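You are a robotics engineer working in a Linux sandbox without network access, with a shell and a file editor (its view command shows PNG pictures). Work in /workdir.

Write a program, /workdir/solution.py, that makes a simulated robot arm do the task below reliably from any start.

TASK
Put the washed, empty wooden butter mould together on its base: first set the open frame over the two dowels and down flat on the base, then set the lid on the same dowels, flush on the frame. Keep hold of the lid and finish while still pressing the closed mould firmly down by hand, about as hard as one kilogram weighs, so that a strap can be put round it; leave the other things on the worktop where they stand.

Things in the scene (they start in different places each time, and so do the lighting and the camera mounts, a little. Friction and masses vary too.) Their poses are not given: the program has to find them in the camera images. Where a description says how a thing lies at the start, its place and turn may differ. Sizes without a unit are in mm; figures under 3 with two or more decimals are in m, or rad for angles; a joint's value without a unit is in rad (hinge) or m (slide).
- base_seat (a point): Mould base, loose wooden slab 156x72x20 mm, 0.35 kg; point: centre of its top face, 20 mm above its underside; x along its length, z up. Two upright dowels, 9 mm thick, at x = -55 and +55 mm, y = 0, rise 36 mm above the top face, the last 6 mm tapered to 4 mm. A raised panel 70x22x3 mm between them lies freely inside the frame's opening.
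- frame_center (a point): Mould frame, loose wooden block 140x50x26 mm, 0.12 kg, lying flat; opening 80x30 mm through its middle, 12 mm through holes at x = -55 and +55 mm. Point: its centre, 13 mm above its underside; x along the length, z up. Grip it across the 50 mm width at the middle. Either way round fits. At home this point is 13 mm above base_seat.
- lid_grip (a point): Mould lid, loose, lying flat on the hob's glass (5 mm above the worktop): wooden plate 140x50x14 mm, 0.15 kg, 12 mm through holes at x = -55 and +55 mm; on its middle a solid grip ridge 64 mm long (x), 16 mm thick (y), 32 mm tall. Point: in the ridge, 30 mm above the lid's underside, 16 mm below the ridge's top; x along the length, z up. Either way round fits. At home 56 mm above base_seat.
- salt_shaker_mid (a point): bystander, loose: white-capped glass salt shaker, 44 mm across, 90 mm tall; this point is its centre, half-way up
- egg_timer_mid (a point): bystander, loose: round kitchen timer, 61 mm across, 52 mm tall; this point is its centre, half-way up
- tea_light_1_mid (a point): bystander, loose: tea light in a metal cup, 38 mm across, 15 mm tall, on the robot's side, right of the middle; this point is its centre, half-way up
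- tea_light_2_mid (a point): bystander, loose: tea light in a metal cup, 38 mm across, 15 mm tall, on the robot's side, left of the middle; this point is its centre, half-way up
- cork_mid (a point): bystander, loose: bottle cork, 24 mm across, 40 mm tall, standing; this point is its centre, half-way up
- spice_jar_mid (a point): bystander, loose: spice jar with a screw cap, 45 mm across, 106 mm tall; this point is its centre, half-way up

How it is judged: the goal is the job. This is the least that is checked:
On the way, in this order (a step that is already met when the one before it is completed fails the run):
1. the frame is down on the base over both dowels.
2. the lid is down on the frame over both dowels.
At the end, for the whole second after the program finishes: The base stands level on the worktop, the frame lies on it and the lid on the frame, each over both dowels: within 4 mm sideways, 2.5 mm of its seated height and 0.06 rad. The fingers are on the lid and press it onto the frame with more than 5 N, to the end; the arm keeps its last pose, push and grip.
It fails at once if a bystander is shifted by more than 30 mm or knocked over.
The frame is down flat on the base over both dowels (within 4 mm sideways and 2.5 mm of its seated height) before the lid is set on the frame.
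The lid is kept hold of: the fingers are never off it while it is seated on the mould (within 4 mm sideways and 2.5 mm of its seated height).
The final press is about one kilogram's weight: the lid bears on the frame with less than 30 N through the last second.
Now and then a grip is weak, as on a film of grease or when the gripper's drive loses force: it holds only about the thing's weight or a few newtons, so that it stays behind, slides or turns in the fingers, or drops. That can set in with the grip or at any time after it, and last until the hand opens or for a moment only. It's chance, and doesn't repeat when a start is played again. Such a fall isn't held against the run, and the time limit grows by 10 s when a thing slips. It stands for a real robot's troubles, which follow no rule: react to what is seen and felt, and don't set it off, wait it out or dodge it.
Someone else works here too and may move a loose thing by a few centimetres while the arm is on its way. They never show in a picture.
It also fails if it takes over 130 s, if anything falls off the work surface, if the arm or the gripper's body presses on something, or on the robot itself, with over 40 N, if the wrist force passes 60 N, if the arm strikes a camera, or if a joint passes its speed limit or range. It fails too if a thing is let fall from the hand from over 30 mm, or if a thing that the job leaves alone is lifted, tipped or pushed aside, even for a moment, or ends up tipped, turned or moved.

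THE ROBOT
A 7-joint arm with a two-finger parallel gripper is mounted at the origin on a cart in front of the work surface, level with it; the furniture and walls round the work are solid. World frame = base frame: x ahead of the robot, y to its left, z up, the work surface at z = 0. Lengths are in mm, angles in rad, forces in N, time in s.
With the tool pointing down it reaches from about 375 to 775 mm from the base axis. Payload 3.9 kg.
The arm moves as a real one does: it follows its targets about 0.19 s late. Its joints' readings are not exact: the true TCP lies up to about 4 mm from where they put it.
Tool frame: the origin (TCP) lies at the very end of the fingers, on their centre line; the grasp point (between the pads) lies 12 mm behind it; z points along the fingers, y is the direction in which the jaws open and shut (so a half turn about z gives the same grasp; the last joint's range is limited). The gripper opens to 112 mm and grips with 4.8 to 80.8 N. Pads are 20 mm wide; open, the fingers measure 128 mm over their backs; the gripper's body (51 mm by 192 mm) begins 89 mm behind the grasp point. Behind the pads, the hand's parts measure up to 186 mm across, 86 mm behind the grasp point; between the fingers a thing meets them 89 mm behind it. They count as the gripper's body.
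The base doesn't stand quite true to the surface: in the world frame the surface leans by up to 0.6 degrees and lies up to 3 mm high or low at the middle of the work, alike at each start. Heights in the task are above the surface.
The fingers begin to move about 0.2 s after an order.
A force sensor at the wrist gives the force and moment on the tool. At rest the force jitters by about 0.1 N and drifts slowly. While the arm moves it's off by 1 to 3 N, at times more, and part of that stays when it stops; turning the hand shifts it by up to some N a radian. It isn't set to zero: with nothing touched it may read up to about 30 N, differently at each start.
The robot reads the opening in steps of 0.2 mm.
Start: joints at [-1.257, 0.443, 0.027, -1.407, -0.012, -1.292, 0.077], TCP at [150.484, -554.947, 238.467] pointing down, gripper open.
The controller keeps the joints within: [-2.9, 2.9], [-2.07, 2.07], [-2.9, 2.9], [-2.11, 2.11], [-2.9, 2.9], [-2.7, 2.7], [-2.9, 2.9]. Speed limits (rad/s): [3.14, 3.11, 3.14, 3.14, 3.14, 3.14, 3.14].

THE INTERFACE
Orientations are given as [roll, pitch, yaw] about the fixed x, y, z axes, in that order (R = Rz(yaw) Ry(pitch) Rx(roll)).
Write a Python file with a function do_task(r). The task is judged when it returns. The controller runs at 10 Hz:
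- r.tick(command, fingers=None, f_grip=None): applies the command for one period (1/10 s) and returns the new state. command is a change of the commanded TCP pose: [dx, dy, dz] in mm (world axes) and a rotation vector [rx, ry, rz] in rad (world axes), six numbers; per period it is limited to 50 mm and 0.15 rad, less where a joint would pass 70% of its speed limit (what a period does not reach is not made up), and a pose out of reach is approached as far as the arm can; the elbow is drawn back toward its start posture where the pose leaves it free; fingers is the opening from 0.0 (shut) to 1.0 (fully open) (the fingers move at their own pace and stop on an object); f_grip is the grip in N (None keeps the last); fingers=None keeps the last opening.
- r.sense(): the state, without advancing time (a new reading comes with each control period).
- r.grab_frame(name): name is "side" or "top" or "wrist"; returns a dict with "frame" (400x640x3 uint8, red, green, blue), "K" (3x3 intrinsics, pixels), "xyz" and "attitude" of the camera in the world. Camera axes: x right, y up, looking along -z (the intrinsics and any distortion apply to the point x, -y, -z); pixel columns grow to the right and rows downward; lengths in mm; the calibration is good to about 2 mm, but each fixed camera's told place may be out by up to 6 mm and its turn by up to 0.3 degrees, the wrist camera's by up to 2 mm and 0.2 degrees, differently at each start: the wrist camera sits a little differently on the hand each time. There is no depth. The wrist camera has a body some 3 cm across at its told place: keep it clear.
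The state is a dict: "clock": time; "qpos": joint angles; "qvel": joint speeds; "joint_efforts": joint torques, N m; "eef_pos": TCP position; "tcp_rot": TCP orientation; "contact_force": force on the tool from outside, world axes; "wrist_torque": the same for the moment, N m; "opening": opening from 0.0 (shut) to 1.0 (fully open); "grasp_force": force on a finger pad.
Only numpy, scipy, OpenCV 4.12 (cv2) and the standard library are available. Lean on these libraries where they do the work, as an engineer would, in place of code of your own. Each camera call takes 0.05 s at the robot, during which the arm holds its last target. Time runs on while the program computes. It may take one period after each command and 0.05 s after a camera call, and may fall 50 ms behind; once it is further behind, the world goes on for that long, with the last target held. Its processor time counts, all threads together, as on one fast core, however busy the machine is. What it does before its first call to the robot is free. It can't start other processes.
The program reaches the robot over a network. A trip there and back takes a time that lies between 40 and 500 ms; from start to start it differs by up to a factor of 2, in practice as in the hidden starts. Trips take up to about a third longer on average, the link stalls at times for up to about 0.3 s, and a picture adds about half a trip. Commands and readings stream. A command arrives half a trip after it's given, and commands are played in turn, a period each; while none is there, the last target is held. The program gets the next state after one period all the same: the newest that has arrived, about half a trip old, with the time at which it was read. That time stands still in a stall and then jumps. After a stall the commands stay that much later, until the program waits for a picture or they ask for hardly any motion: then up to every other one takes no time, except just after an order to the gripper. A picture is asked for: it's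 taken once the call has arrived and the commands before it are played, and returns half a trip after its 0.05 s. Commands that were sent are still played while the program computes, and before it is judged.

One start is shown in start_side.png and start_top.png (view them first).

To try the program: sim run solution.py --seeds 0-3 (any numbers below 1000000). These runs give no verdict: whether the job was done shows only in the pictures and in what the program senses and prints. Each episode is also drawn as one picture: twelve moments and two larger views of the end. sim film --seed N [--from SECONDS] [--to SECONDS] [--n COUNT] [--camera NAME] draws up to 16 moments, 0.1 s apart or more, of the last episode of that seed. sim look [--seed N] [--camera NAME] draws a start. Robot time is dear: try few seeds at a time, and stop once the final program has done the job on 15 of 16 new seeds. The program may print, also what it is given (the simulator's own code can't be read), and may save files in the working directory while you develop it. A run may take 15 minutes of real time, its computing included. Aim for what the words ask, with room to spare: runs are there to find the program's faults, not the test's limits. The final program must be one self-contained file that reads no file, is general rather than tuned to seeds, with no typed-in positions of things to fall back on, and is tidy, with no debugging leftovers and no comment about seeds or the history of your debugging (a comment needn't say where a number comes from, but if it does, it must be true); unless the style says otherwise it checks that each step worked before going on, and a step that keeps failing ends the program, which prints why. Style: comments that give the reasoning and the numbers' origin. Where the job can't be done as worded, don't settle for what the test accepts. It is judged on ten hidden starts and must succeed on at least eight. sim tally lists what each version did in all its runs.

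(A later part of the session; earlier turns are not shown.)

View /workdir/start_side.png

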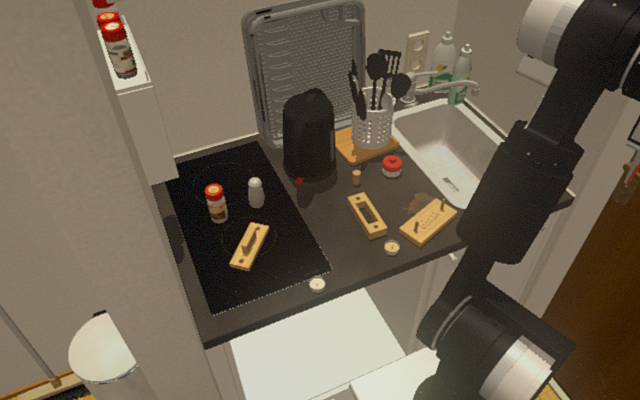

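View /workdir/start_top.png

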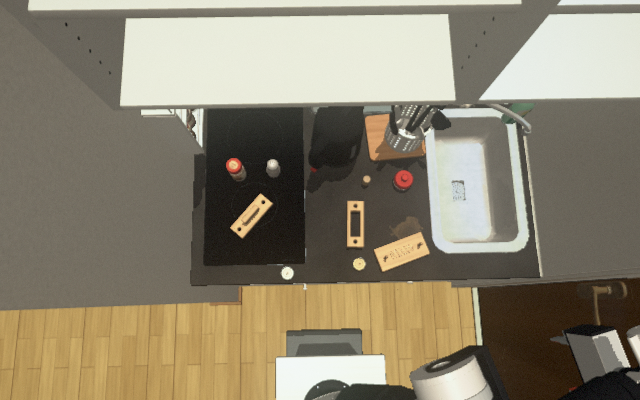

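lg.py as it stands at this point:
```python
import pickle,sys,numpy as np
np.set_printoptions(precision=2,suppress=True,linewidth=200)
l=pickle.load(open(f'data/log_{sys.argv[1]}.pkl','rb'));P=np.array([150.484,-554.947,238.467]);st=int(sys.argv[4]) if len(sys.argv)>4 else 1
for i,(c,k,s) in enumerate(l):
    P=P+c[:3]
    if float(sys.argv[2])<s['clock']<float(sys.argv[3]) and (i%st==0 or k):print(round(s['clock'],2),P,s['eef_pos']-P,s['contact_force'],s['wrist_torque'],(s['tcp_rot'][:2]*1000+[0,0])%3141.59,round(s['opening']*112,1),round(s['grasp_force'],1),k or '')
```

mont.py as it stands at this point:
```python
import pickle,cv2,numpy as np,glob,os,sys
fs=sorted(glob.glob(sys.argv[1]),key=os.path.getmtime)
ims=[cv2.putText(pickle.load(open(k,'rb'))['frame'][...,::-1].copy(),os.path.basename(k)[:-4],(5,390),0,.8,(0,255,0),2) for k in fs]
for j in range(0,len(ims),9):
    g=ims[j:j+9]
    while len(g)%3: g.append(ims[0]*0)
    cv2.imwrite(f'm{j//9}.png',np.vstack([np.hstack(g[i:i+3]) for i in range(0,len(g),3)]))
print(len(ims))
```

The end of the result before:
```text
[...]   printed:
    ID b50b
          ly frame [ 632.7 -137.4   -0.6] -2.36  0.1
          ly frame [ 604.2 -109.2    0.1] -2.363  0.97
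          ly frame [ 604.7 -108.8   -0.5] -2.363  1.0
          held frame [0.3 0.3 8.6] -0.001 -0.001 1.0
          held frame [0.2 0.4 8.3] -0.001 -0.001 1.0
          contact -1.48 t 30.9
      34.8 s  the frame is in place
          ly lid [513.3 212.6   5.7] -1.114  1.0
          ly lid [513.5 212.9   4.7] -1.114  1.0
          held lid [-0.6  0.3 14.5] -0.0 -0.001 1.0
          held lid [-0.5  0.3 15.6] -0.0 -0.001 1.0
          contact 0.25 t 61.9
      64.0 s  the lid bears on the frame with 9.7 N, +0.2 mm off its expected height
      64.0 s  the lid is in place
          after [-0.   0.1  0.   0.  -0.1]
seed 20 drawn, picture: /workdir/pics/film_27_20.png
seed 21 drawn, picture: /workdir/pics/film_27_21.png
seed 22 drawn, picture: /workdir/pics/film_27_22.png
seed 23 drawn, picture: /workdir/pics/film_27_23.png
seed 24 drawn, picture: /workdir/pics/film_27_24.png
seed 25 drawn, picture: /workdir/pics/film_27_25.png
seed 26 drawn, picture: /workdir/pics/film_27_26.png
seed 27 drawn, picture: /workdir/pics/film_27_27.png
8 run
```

```bash
cd /workdir; python3 lg.py e14f 26 34 2; echo; python3 lg.py 66e8 19 25 2; echo; python3 lg.py e14f 76 95 5; echo; python3 lg.py 1970 59 80 8; python3 mont.py 'data/v_8370_*'
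```

View /workdir/m1.png

```text
26.15 [ 521.54 -118.31   64.77] [-0.34  0.05  1.93] [ 6.   -3.29  0.04] [-0.06 -0.04  0.15] [3140.65    0.42] 50.0 15.0 
26.36 [ 521.54 -118.31   63.77] [0.08 0.   2.71] [ 6.23 -3.3   0.3 ] [-0.05 -0.05  0.15] [3140.68 3141.06] 50.0 15.0 
26.55 [ 521.54 -118.31   62.77] [0.04 0.01 2.86] [ 6.11 -3.02  0.13] [-0.06 -0.05  0.15] [3140.69 3141.27] 50.0 15.0 
26.76 [ 521.54 -118.31   61.77] [ 0.14 -0.03  2.91] [ 6.27 -3.26  0.24] [-0.06 -0.05  0.15] [3140.68 3141.16] 50.0 15.0 
26.96 [ 521.54 -118.31   60.77] [ 0.32 -0.03  3.  ] [ 5.79 -3.1   0.29] [-0.06 -0.05  0.15] [3140.72 3140.89] 50.0 15.0 
27.15 [ 521.54 -118.31   59.77] [ 0.49 -0.05  3.12] [ 6.1  -3.08  0.02] [-0.05 -0.05  0.15] [3140.69 3140.59] 50.0 15.0 
27.35 [ 521.54 -118.31   58.77] [ 0.7  -0.12  3.24] [ 5.87 -3.15  0.17] [-0.05 -0.05  0.14] [3140.67 3140.22] 50.0 15.0 
27.56 [ 521.54 -118.31   57.77] [ 0.91 -0.14  3.28] [ 6.1  -2.86  0.13] [-0.06 -0.05  0.14] [3140.67 3139.89] 50.0 15.0 
27.76 [ 521.54 -118.31   56.77] [ 1.16 -0.2   3.4 ] [ 5.93 -2.84 -0.12] [-0.05 -0.05  0.14] [3140.66 3139.47] 50.0 15.0 
27.96 [ 521.54 -118.31   55.77] [ 1.   -0.18  3.31] [ 5.84 -3.06  0.05] [-0.05 -0.04  0.14] [3140.62 3139.72] 50.0 15.0 
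28.16 [ 521.54 -118.31   54.77] [ 0.23 -0.03  2.94] [ 6.27 -3.13  0.44] [-0.06 -0.06  0.15] [3140.69 3141.05] 50.0 15.0 
28.35 [ 521.54 -118.31   53.77] [ 0.08 -0.01  2.93] [ 6.61 -3.2   0.35] [-0.07 -0.05  0.15] [3140.67 3141.27] 50.0 15.0 
28.56 [ 521.54 -118.31   52.77] [ 0.04 -0.01  2.86] [ 6.18 -2.75  0.37] [-0.05 -0.06  0.16] [3140.67 3141.35] 50.0 15.0 
28.76 [ 521.54 -118.31   51.77] [-0.    0.02  2.84] [ 6.2  -2.88  0.41] [-0.06 -0.04  0.14] [3140.7  3141.44] 50.0 15.0 
28.95 [ 521.54 -118.31   50.77] [0.03 0.01 2.9 ] [ 5.87 -2.49  0.29] [-0.06 -0.06  0.14] [3140.73 3141.36] 50.0 15.0 
29.15 [ 521.54 -118.31   49.77] [-0.   -0.    2.89] [ 5.89 -2.48  0.14] [-0.06 -0.05  0.14] [3140.69 3141.41] 50.0 15.0 
29.36 [ 521.54 -118.31   48.77] [-0.02  0.02  2.83] [ 5.86 -2.76  0.11] [-0.04 -0.05  0.14] [3140.69 3141.46] 50.0 15.0 
29.55 [ 521.54 -118.31   47.77] [0.01 0.   2.89] [ 5.98 -2.86 -0.03] [-0.06 -0.04  0.14] [3140.7  3141.38] 50.0 15.0 
29.76 [ 521.54 -118.31   46.77] [-0.    0.02  2.85] [ 6.07 -3.02  0.5 ] [-0.06 -0.05  0.14] [3140.71 3141.41] 50.0 15.0 
29.96 [ 521.54 -118.31   45.77] [-0.01  0.01  2.84] [ 5.96 -2.97  0.32] [-0.06 -0.03  0.15] [3140.69 3141.43] 50.0 15.0 
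30.16 [ 521.54 -118.31   44.77] [0.   0.01 2.84] [ 5.61 -3.06  0.  ] [-0.06 -0.04  0.14] [3140.69 3141.41] 50.0 15.0 
30.36 [ 521.54 -118.31   43.77] [ 0.   -0.01  2.86] [ 5.88 -2.88  0.21] [-0.06 -0.05  0.14] [3140.67 3141.39] 50.0 15.0 
30.55 [ 521.54 -118.31   40.77] [ 0.03 -0.02  4.9 ] [ 5.78 -2.99 -0.21] [-0.05 -0.05  0.14] [3140.68 3141.35] 50.0 15.0 
30.76 [ 521.54 -118.31   37.77] [0.01 0.   6.86] [ 5.71 -3.   -0.28] [-0.05 -0.04  0.14] [3140.7  3141.39] 50.0 15.0 
30.96 [ 521.54 -118.31   34.77] [0.05 0.01 8.33] [ 5.7  -3.18 -0.08] [-0.06 -0.06  0.14] [3140.7  3141.22] 50.0 15.0 
31.16 [ 521.54 -118.31   31.77] [ 0.01 -0.02  8.51] [ 5.89 -3.02 -0.48] [-0.05 -0.05  0.15] [3140.65 3141.4 ] 50.0 15.0 
31.36 [ 521.54 -118.31   29.77] [-0.    0.    7.51] [ 6.35 -3.32  0.18] [-0.06 -0.05  0.15] [3140.71 3141.45] 50.0 15.0 
31.55 [ 521.54 -118.31   29.47] [ 0.02 -0.01  4.98] [ 6.11 -3.08  0.32] [-0.06 -0.05  0.16] [3140.68 3141.36] 50.0 15.0 
31.75 [ 521.54 -118.31   29.17] [-0.02  0.01  2.3 ] [ 6.2  -3.01 -0.13] [-0.05 -0.05  0.15] [3140.69 3141.47] 50.0 15.0 
31.96 [ 521.54 -118.31   29.8 ] [-0.06  0.01  0.61] [ 4.41 -2.03  9.46] [0.37 0.23 0.16] [3140.67 3141.59] 50.0 15.0 
32.15 [ 521.54 -118.31   35.72] [ 0.07 -0.07 -5.32] [ 4.24 -2.54  8.08] [0.29 0.29 0.16] [3140.61 3141.07] 50.0 15.0 
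32.36 [ 521.54 -118.31   45.97] [  0.23  -0.13 -15.57] [ 4.09 -1.95 14.47] [0.54 0.33 0.18] [3140.6  3140.56] 50.0 15.0 
32.55 [ 521.54 -118.31   57.82] [  0.19  -0.13 -27.43] [ 5.03 -2.17 12.06] [0.42 0.11 0.16] [3140.47 3140.57] 50.0 15.0 
32.76 [ 521.54 -118.31   68.07] [ -3.02   0.42 -36.48] [ 6.42 -2.56 -0.59] [-0.08 -0.18  0.15] [3140.56    7.4 ] 50.0 15.0 
32.95 [ 521.54 -118.31   73.99] [ -2.12   0.36 -29.81] [ 6.07 -3.17 -0.37] [-0.06 -0.07  0.15] [3140.87    5.34] 50.0 15.0 
33.15 [ 521.54 -118.31   77.39] [ -0.77   0.29 -19.29] [ 4.6  -2.52  0.24] [-0.03  0.12  0.15] [3141.29    1.42] 50.0 15.0 
33.36 [ 521.05 -121.89   80.02] [  0.75   3.95 -11.33] [ 5.61 -2.97  0.29] [-0.05 -0.05  0.14] [   0.17 3140.61] 50.0 15.0 
33.55 [ 517.49 -147.35   80.02] [ 4.16 29.5  -6.43] [ 6.03 -3.35  0.07] [-0.06 -0.06  0.15] [   0.43 3141.01] 50.0 15.0 
33.75 [ 512.47 -183.35   80.02] [ 9.07 65.57 -2.29] [ 6.25 -3.71  0.26] [-0.05 -0.05  0.14] [   0.64 3141.58] 50.0 15.0 
33.96 [ 508.92 -208.82   80.02] [12.52 85.59  0.1 ] [ 6.29 -2.74 -0.73] [ 0.07 -0.06  0.15] [   0.54 3140.57] 50.0 15.0 

19.06 [ 452.63 -171.85   57.44] [ 0.   -0.01  2.57] [ 0.42 -5.6  -0.25] [0.15 0.01 0.08] [3140.49 3140.18] 50.0 15.0 
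19.26 [ 452.63 -171.85   56.44] [ 0.01 -0.02  2.58] [ 0.34 -5.48 -0.2 ] [0.14 0.02 0.07] [3140.51 3140.18] 50.0 15.0 
19.45 [ 452.63 -171.85   55.44] [-0.   -0.01  2.6 ] [ 0.22 -5.55 -0.35] [0.15 0.01 0.07] [3140.44 3140.18] 50.0 15.0 
19.66 [ 452.63 -171.85   54.44] [-0.02 -0.01  2.55] [ 0.39 -5.32 -0.27] [0.14 0.01 0.06] [3140.41 3140.19] 50.0 15.0 
19.86 [ 452.63 -171.85   53.44] [0.03 0.   2.59] [ 0.33 -5.16 -0.34] [0.14 0.01 0.07] [3140.55 3140.2 ] 50.0 15.0 
20.06 [ 452.63 -171.85   52.44] [-0.    0.01  2.56] [ 0.69 -5.1  -0.6 ] [0.14 0.01 0.08] [3140.46 3140.19] 50.0 15.0 
20.26 [ 452.63 -171.85   51.44] [ 0.01 -0.02  2.55] [ 0.78 -5.48 -0.71] [0.15 0.02 0.06] [3140.48 3140.18] 50.0 15.0 
20.46 [ 452.63 -171.85   50.44] [-0.02 -0.02  2.56] [ 0.43 -5.32 -0.4 ] [0.15 0.01 0.07] [3140.44 3140.18] 50.0 15.0 
20.66 [ 452.63 -171.85   49.44] [-0.01  0.02  2.54] [ 0.46 -5.27 -0.48] [0.15 0.01 0.07] [3140.42 3140.2 ] 50.0 15.0 
20.86 [ 452.63 -171.85   48.44] [0.02 0.01 2.56] [ 0.61 -5.36 -0.31] [0.15 0.01 0.07] [3140.47 3140.19] 50.0 15.0 
21.06 [ 452.63 -171.85   47.44] [0.   0.02 2.57] [ 0.5  -5.35 -0.16] [0.15 0.02 0.08] [3140.47 3140.2 ] 50.0 15.0 
21.26 [ 452.63 -171.85   46.44] [0.   0.   2.57] [ 0.37 -5.48 -0.13] [0.15 0.03 0.08] [3140.44 3140.2 ] 50.0 15.0 
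21.46 [ 452.63 -171.85   45.44] [-0.01 -0.01  2.55] [ 0.58 -5.24 -0.67] [0.14 0.01 0.07] [3140.44 3140.17] 50.0 15.0 
21.66 [ 452.63 -171.85   43.44] [0.01 0.   3.56] [ 0.45 -5.17 -0.62] [0.15 0.01 0.07] [3140.47 3140.18] 50.0 15.0 
21.86 [ 452.63 -171.85   40.44] [-0.01  0.01  5.54] [ 0.24 -5.53 -0.54] [0.15 0.01 0.07] [3140.41 3140.2 ] 50.0 15.0 
22.06 [ 452.63 -171.85   37.44] [0.08 0.01 7.31] [ 0.24 -5.42 -0.74] [0.16 0.02 0.08] [3140.68 3140.2 ] 50.0 15.0 
22.26 [ 452.63 -171.85   34.44] [0.02 0.02 7.61] [ 0.33 -5.43 -0.43] [0.15 0.02 0.07] [3140.45 3140.18] 50.0 15.0 
22.46 [ 452.63 -171.85   31.44] [-0.01  0.03  7.63] [ 0.51 -5.09 -0.78] [0.16 0.01 0.07] [3140.37 3140.13] 50.0 15.0 
22.66 [ 452.63 -171.85   30.79] [-0.01 -0.    5.31] [ 0.16 -5.6  -0.06] [0.15 0.01 0.08] [3140.42 3140.06] 50.0 15.0 
22.86 [ 452.63 -171.85   30.49] [-0.01  0.01  2.64] [ 0.31 -5.22 -0.22] [0.14 0.01 0.07] [3140.44 3139.99] 50.0 15.0 
23.06 [ 452.63 -171.85   31.12] [-0.09  0.04  0.91] [-2.3  -2.65 16.2 ] [0.57 0.33 0.04] [3140.08 3140.04] 50.0 15.0 
23.25 [ 452.63 -171.85   37.02] [-0.08  0.03 -4.99] [-3.2  -2.16 16.99] [0.68 0.54 0.  ] [3140.16 3140.06] 50.0 15.0 
23.46 [ 452.63 -171.85   47.24] [ -0.06   0.03 -15.21] [-2.46 -2.07 16.54] [0.69 0.43 0.03] [3140.25 3140.18] 50.0 15.0 
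23.66 [ 452.63 -171.85   59.04] [ -0.09   0.03 -27.01] [-0.61 -1.51 14.63] [0.82 0.01 0.14] [3140.35 3140.44] 50.0 15.0 
23.86 [ 452.63 -171.85   69.27] [ -3.91   1.25 -33.32] [ 0.26 -4.61 -1.19] [ 0.09 -0.1   0.06] [3130.64 3141.33] 50.0 15.0 
24.06 [ 452.63 -171.85   75.17] [ -1.18   0.98 -24.63] [ 0.37 -5.23 -1.24] [0.12 0.03 0.08] [3137.35    0.62] 50.0 15.0 
24.26 [ 452.63 -171.85   77.97] [ -0.37   0.57 -14.86] [ 0.33 -5.44 -0.33] [0.15 0.02 0.07] [3139.81    0.08] 50.0 15.0 
24.45 [ 456.16 -172.66   80.01] [-3.26  1.07 -8.4 ] [ 0.37 -5.52 -0.44] [0.14 0.   0.07] [3141.2  3140.88] 50.0 15.0 
24.66 [ 481.22 -178.37   80.01] [-28.58   6.62  -4.15] [ 0.65 -5.26 -0.98] [0.14 0.02 0.07] [3140.48 3140.48] 50.0 15.0 
24.86 [ 516.67 -186.45   80.01] [-62.98  14.29  -0.65] [-0.04 -4.95 -1.16] [0.16 0.06 0.06] [3140.6  3140.13] 50.0 15.0 

76.25 [ 519.2  -117.75   59.75] [0.06 0.05 0.71] [ 4.48 -2.54  8.04] [0.22 0.2  0.17] [3141.45 3140.3 ] 15.9 25.2 
76.74 [ 519.22 -117.8    60.36] [0.01 0.11 0.06] [ 3.39 -1.73 12.33] [0.44 0.43 0.16] [3141.52 3140.46] 15.9 25.2 
77.25 [ 519.22 -117.8    60.36] [0.09 0.04 0.07] [ 3.51 -1.47 14.51] [0.5  0.44 0.17] [3141.46 3140.38] 15.9 25.2 
77.75 [ 519.32 -117.83   61.44] [ 0.03  0.07 -1.04] [ 3.03 -1.28 16.59] [0.58 0.54 0.16] [3141.44 3140.42] 15.9 25.2 
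78.24 [ 519.36 -117.86   62.68] [ 0.01  0.03 -2.25] [ 2.7  -1.08 17.84] [0.62 0.57 0.16] [3141.31 3140.42] 15.9 25.3 
78.74 [ 519.35 -117.91   63.92] [ 0.03  0.07 -3.5 ] [ 2.87 -0.78 18.58] [0.65 0.55 0.16] [3141.21 3140.53] 15.9 25.3 
79.25 [ 519.36 -117.83   65.19] [-0.01  0.01 -4.77] [ 6.32 -1.68 16.08] [ 0.49 -0.21  0.16] [3141.04 3140.82] 15.9 25.2 
79.75 [ 519.32 -117.87   60.36] [0.05 0.07 0.07] [ 8.28 -2.28 14.43] [ 0.34 -0.66  0.14] [3140.75 3141.  ] 15.9 25.3 
80.25 [ 519.32 -117.87   60.36] [-0.53 -0.01  0.07] [ 8.8  -2.11 12.72] [ 0.35 -0.92  0.14] [3140.41    1.11] 15.9 25.6 
80.75 [ 518.79 -117.93   61.19] [-0.    0.06 -0.77] [ 3.7  -0.6  17.58] [0.78 0.25 0.15] [3140.44    1.  ] 15.9 25.7 
81.25 [ 518.75 -117.96   62.44] [ 0.04  0.06 -2.04] [ 3.54 -0.24 17.62] [0.8  0.24 0.14] [3140.46    0.96] 15.9 25.7 
81.74 [ 518.77 -117.94   63.68] [ 0.03  0.07 -3.28] [ 3.44 -0.29 17.69] [0.8  0.24 0.17] [3140.46    0.97] 15.9 25.7 
82.24 [ 518.74 -117.94   64.92] [ 0.07  0.06 -4.5 ] [ 4.66 -0.8  16.47] [ 0.72 -0.01  0.19] [3140.42    0.99] 15.9 25.6 
82.75 [ 518.74 -117.91   60.34] [0.04 0.05 0.08] [ 7.83 -2.67 14.21] [ 0.29 -0.71  0.14] [3139.94    1.38] 15.9 25.6 
83.24 [ 518.74 -117.91   60.34] [-0.18  0.09  0.1 ] [ 8.75 -3.24 13.26] [ 0.1  -0.93  0.14] [3139.95    2.05] 15.9 25.7 
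83.75 [ 518.55 -117.88   61.18] [ 0.04  0.02 -0.77] [ 4.1  -2.61 16.29] [0.32 0.07 0.15] [3139.93    1.84] 15.9 26.2 
84.24 [ 518.54 -117.9    62.44] [ 0.06  0.04 -2.  ] [ 3.96 -2.68 16.14] [0.32 0.09 0.15] [3139.96    1.8 ] 15.9 26.2 
84.74 [ 518.53 -117.9    63.66] [ 0.04  0.08 -3.25] [ 4.12 -2.4  16.22] [0.33 0.1  0.16] [3139.95    1.88] 15.9 26.2 
85.25 [ 518.54 -117.92   64.93] [ 0.02  0.07 -4.52] [ 5.36 -1.36 14.95] [ 0.58 -0.2   0.15] [3139.83    1.95] 15.9 26.1 
85.75 [ 518.53 -117.91   60.34] [0.04 0.06 0.09] [ 7.23 -1.96 13.13] [ 0.44 -0.65  0.17] [3139.82    1.99] 15.9 26.1 
86.25 [ 518.53 -117.91   60.34] [0.04 0.05 0.09] [ 5.48 -1.5  14.97] [ 0.58 -0.23  0.17] [3139.83    1.91] 15.9 26.1 
86.74 [ 518.53 -117.93   61.43] [ 0.02  0.07 -1.02] [ 4.75 -1.27 15.44] [ 0.62 -0.08  0.18] [3139.81    1.96] 15.9 26.1 
87.24 [ 518.52 -117.9    62.67] [ 0.05  0.06 -2.25] [ 4.8  -1.33 15.54] [ 0.61 -0.08  0.18] [3139.82    1.9 ] 15.9 26.1 
87.75 [ 518.54 -117.9    63.93] [ 0.03  0.04 -3.52] [ 4.95 -1.33 15.33] [ 0.62 -0.09  0.18] [3139.82    1.91] 15.9 26.1 
88.24 [ 518.55 -117.92   65.19] [-0.    0.09 -4.78] [ 6.15 -1.72 14.24] [ 0.55 -0.35  0.21] [3139.84    1.99] 15.9 26.1 
88.74 [ 518.55 -117.92   60.35] [0.02 0.06 0.09] [ 8.24 -2.25 12.77] [ 0.41 -0.8   0.2 ] [3139.8     1.99] 15.9 26.0 
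89.25 [ 518.55 -117.92   60.35] [-0.11  0.04  0.07] [ 4.15 -2.52 15.52] [ 0.37 -0.03  0.1 ] [3139.41    2.43] 15.9 26.2 
89.74 [ 518.44 -117.94   61.69] [ 0.    0.03 -1.27] [ 4.25 -2.63 15.66] [ 0.36 -0.03  0.1 ] [3139.39    2.39] 15.9 26.2 
90.24 [ 518.42 -117.91   62.93] [ 0.03  0.03 -2.5 ] [ 4.31 -2.58 15.78] [ 0.36 -0.03  0.1 ] [3139.4     2.39] 15.9 26.2 
90.75 [ 518.42 -117.92   64.19] [ 0.04  0.03 -3.77] [ 4.31 -2.66 15.6 ] [ 0.37 -0.03  0.1 ] [3139.38    2.38] 15.9 26.2 
91.24 [ 518.41 -117.94   65.44] [ 0.01  0.06 -5.02] [ 5.32 -2.75 14.48] [ 0.3  -0.27  0.12] [3139.37    2.48] 15.9 26.2 
91.75 [ 518.4  -117.93   60.33] [0.03 0.04 0.11] [ 8.58 -2.08 12.08] [ 0.43 -0.98  0.13] [3139.25    2.57] 15.9 26.1 
92.25 [ 518.4  -117.93   60.33] [0.05 0.01 0.09] [ 4.72 -1.23 15.06] [ 0.68 -0.13  0.14] [3139.24    2.42] 15.9 26.2 
92.75 [ 518.4  -117.96   61.69] [ 0.04  0.05 -1.26] [ 4.68 -1.15 14.99] [ 0.69 -0.1   0.13] [3139.25    2.44] 15.9 26.2 
93.25 [ 518.43 -117.97   62.95] [ 0.02  0.07 -2.53] [ 4.77 -1.14 15.06] [ 0.69 -0.11  0.14] [3139.26    2.43] 15.9 26.2 
93.74 [ 518.43 -117.95   64.21] [ 0.03  0.05 -3.77] [ 4.74 -1.2  15.09] [ 0.69 -0.11  0.15] [3139.24    2.42] 15.9 26.2 
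94.25 [ 518.43 -117.94   65.19] [ 0.01  0.03 -4.77] [ 5.89 -1.55 14.09] [ 0.63 -0.35  0.14] [3139.23    2.48] 15.9 26.2 
94.75 [ 518.43 -117.94   65.19] [-0.01  0.04 -4.76] [ 8.02 -2.05 12.57] [ 0.48 -0.82  0.16] [3139.22    2.56] 15.9 26.1 

59.38 [609.59 -43.79  60.26] [0.07 0.1  0.79] [ -2.5   -7.36 -12.85] [-0.53  0.3  -0.1 ] [3141.46 3139.67] 15.9 29.1 
60.18 [609.73 -43.65  60.17] [-0.02 -0.01  0.8 ] [-4.48 -6.17 -4.81] [-0.4   0.71 -0.1 ] [3141.47 3139.62] 15.9 29.8 
60.98 [609.69 -43.68  60.05] [0.02 0.   0.91] [-4.42 -6.23 -4.78] [-0.39  0.71 -0.1 ] [3141.46 3139.64] 15.9 29.8 
61.78 [609.73 -43.66  60.06] [-0.01  0.    0.89] [-4.42 -6.06 -4.79] [-0.41  0.71 -0.11] [3141.47 3139.61] 15.9 29.8 
62.58 [609.72 -43.69  60.05] [0.   0.   0.92] [-4.54 -6.26 -4.78] [-0.4   0.71 -0.11] [3141.46 3139.61] 15.9 29.8 
63.38 [609.72 -43.71  60.07] [-0.01  0.05  0.9 ] [-4.62 -6.29 -4.71] [-0.4   0.71 -0.1 ] [3141.47 3139.67] 15.9 29.8 
64.18 [609.71 -43.67  60.06] [0.01 0.02 0.88] [-4.57 -6.18 -4.82] [-0.39  0.72 -0.1 ] [3141.46 3139.65] 15.9 29.8 
64.98 [609.71 -43.67  60.07] [0.03 0.   0.89] [-4.6  -6.28 -4.82] [-0.41  0.71 -0.1 ] [3141.45 3139.59] 15.9 29.8 
65.78 [609.71 -43.69  60.05] [0.01 0.01 0.9 ] [-4.45 -6.16 -4.95] [-0.4   0.72 -0.11] [3141.46 3139.63] 15.9 29.8 
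66.58 [609.72 -43.69  60.05] [-0.02  0.01  0.91] [-4.5  -6.24 -4.77] [-0.39  0.71 -0.11] [3141.45 3139.67] 15.9 29.8 
67.38 [609.75 -43.64  60.07] [-0.03 -0.02  0.88] [-4.48 -6.21 -4.75] [-0.4   0.7  -0.11] [3141.46 3139.62] 15.9 29.8 
68.18 [609.73 -43.65  60.06] [-0.02 -0.01  0.89] [-4.41 -6.13 -4.8 ] [-0.39  0.71 -0.11] [3141.47 3139.64] 15.9 29.8 
68.97 [609.71 -43.67  60.06] [ 0.01 -0.01  0.89] [-4.4  -6.14 -4.64] [-0.4   0.71 -0.1 ] [3141.45 3139.63] 15.9 29.8 
69.78 [609.73 -43.68  60.07] [-0.    0.03  0.88] [-4.49 -6.17 -4.69] [-0.4  0.7 -0.1] [3141.48 3139.62] 15.9 29.8 
70.58 [609.71 -43.7   60.07] [0.01 0.02 0.88] [-4.5  -6.18 -4.72] [-0.39  0.71 -0.1 ] [3141.47 3139.66] 15.9 29.8 
71.38 [609.71 -43.71  60.06] [-0.    0.02  0.9 ] [-4.63 -6.14 -4.72] [-0.39  0.71 -0.11] [3141.46 3139.67] 15.9 29.8 
72.18 [609.72 -43.69  60.07] [-0.01 -0.02  0.88] [-4.43 -6.14 -4.8 ] [-0.4   0.72 -0.1 ] [3141.43 3139.65] 15.9 29.8 
72.98 [609.72 -43.67  60.08] [-0.   -0.01  0.89] [-4.37 -6.2  -4.8 ] [-0.4   0.72 -0.1 ] [3141.46 3139.61] 15.9 29.8 
73.78 [609.73 -43.68  60.05] [-0.01  0.    0.9 ] [-4.42 -6.04 -4.72] [-0.4   0.71 -0.1 ] [3141.46 3139.63] 15.9 29.8 
74.58 [609.73 -43.64  60.06] [ 0.   -0.03  0.92] [-4.49 -6.27 -4.75] [-0.4   0.72 -0.1 ] [3141.48 3139.59] 15.9 29.8 
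75.38 [609.73 -43.67  60.06] [-0.03 -0.    0.87] [-4.71 -6.12 -4.63] [-0.4   0.71 -0.11] [3141.49 3139.66] 15.9 29.8 
76.18 [609.72 -43.68  60.05] [0.   0.02 0.91] [-4.58 -6.22 -4.75] [-0.41  0.73 -0.11] [3141.48 3139.61] 15.9 29.8 
76.98 [609.71 -43.7   60.06] [0.01 0.03 0.9 ] [-4.65 -6.26 -4.67] [-0.4   0.71 -0.09] [3141.47 3139.64] 15.9 29.8 
77.78 [609.74 -43.67  60.1 ] [-0.02  0.    0.87] [-4.62 -6.1  -4.78] [-0.4   0.71 -0.13] [3141.48 3139.6 ] 15.9 29.8 
78.58 [609.71 -43.68  60.02] [0.01 0.01 0.93] [-4.45 -6.16 -4.85] [-0.39  0.71 -0.13] [3141.47 3139.61] 15.9 29.8 
79.38 [609.72 -43.68  60.06] [-0.    0.04  0.89] [-4.56 -6.26 -4.62] [-0.39  0.71 -0.14] [3141.48 3139.65] 15.9 29.8 
39
```

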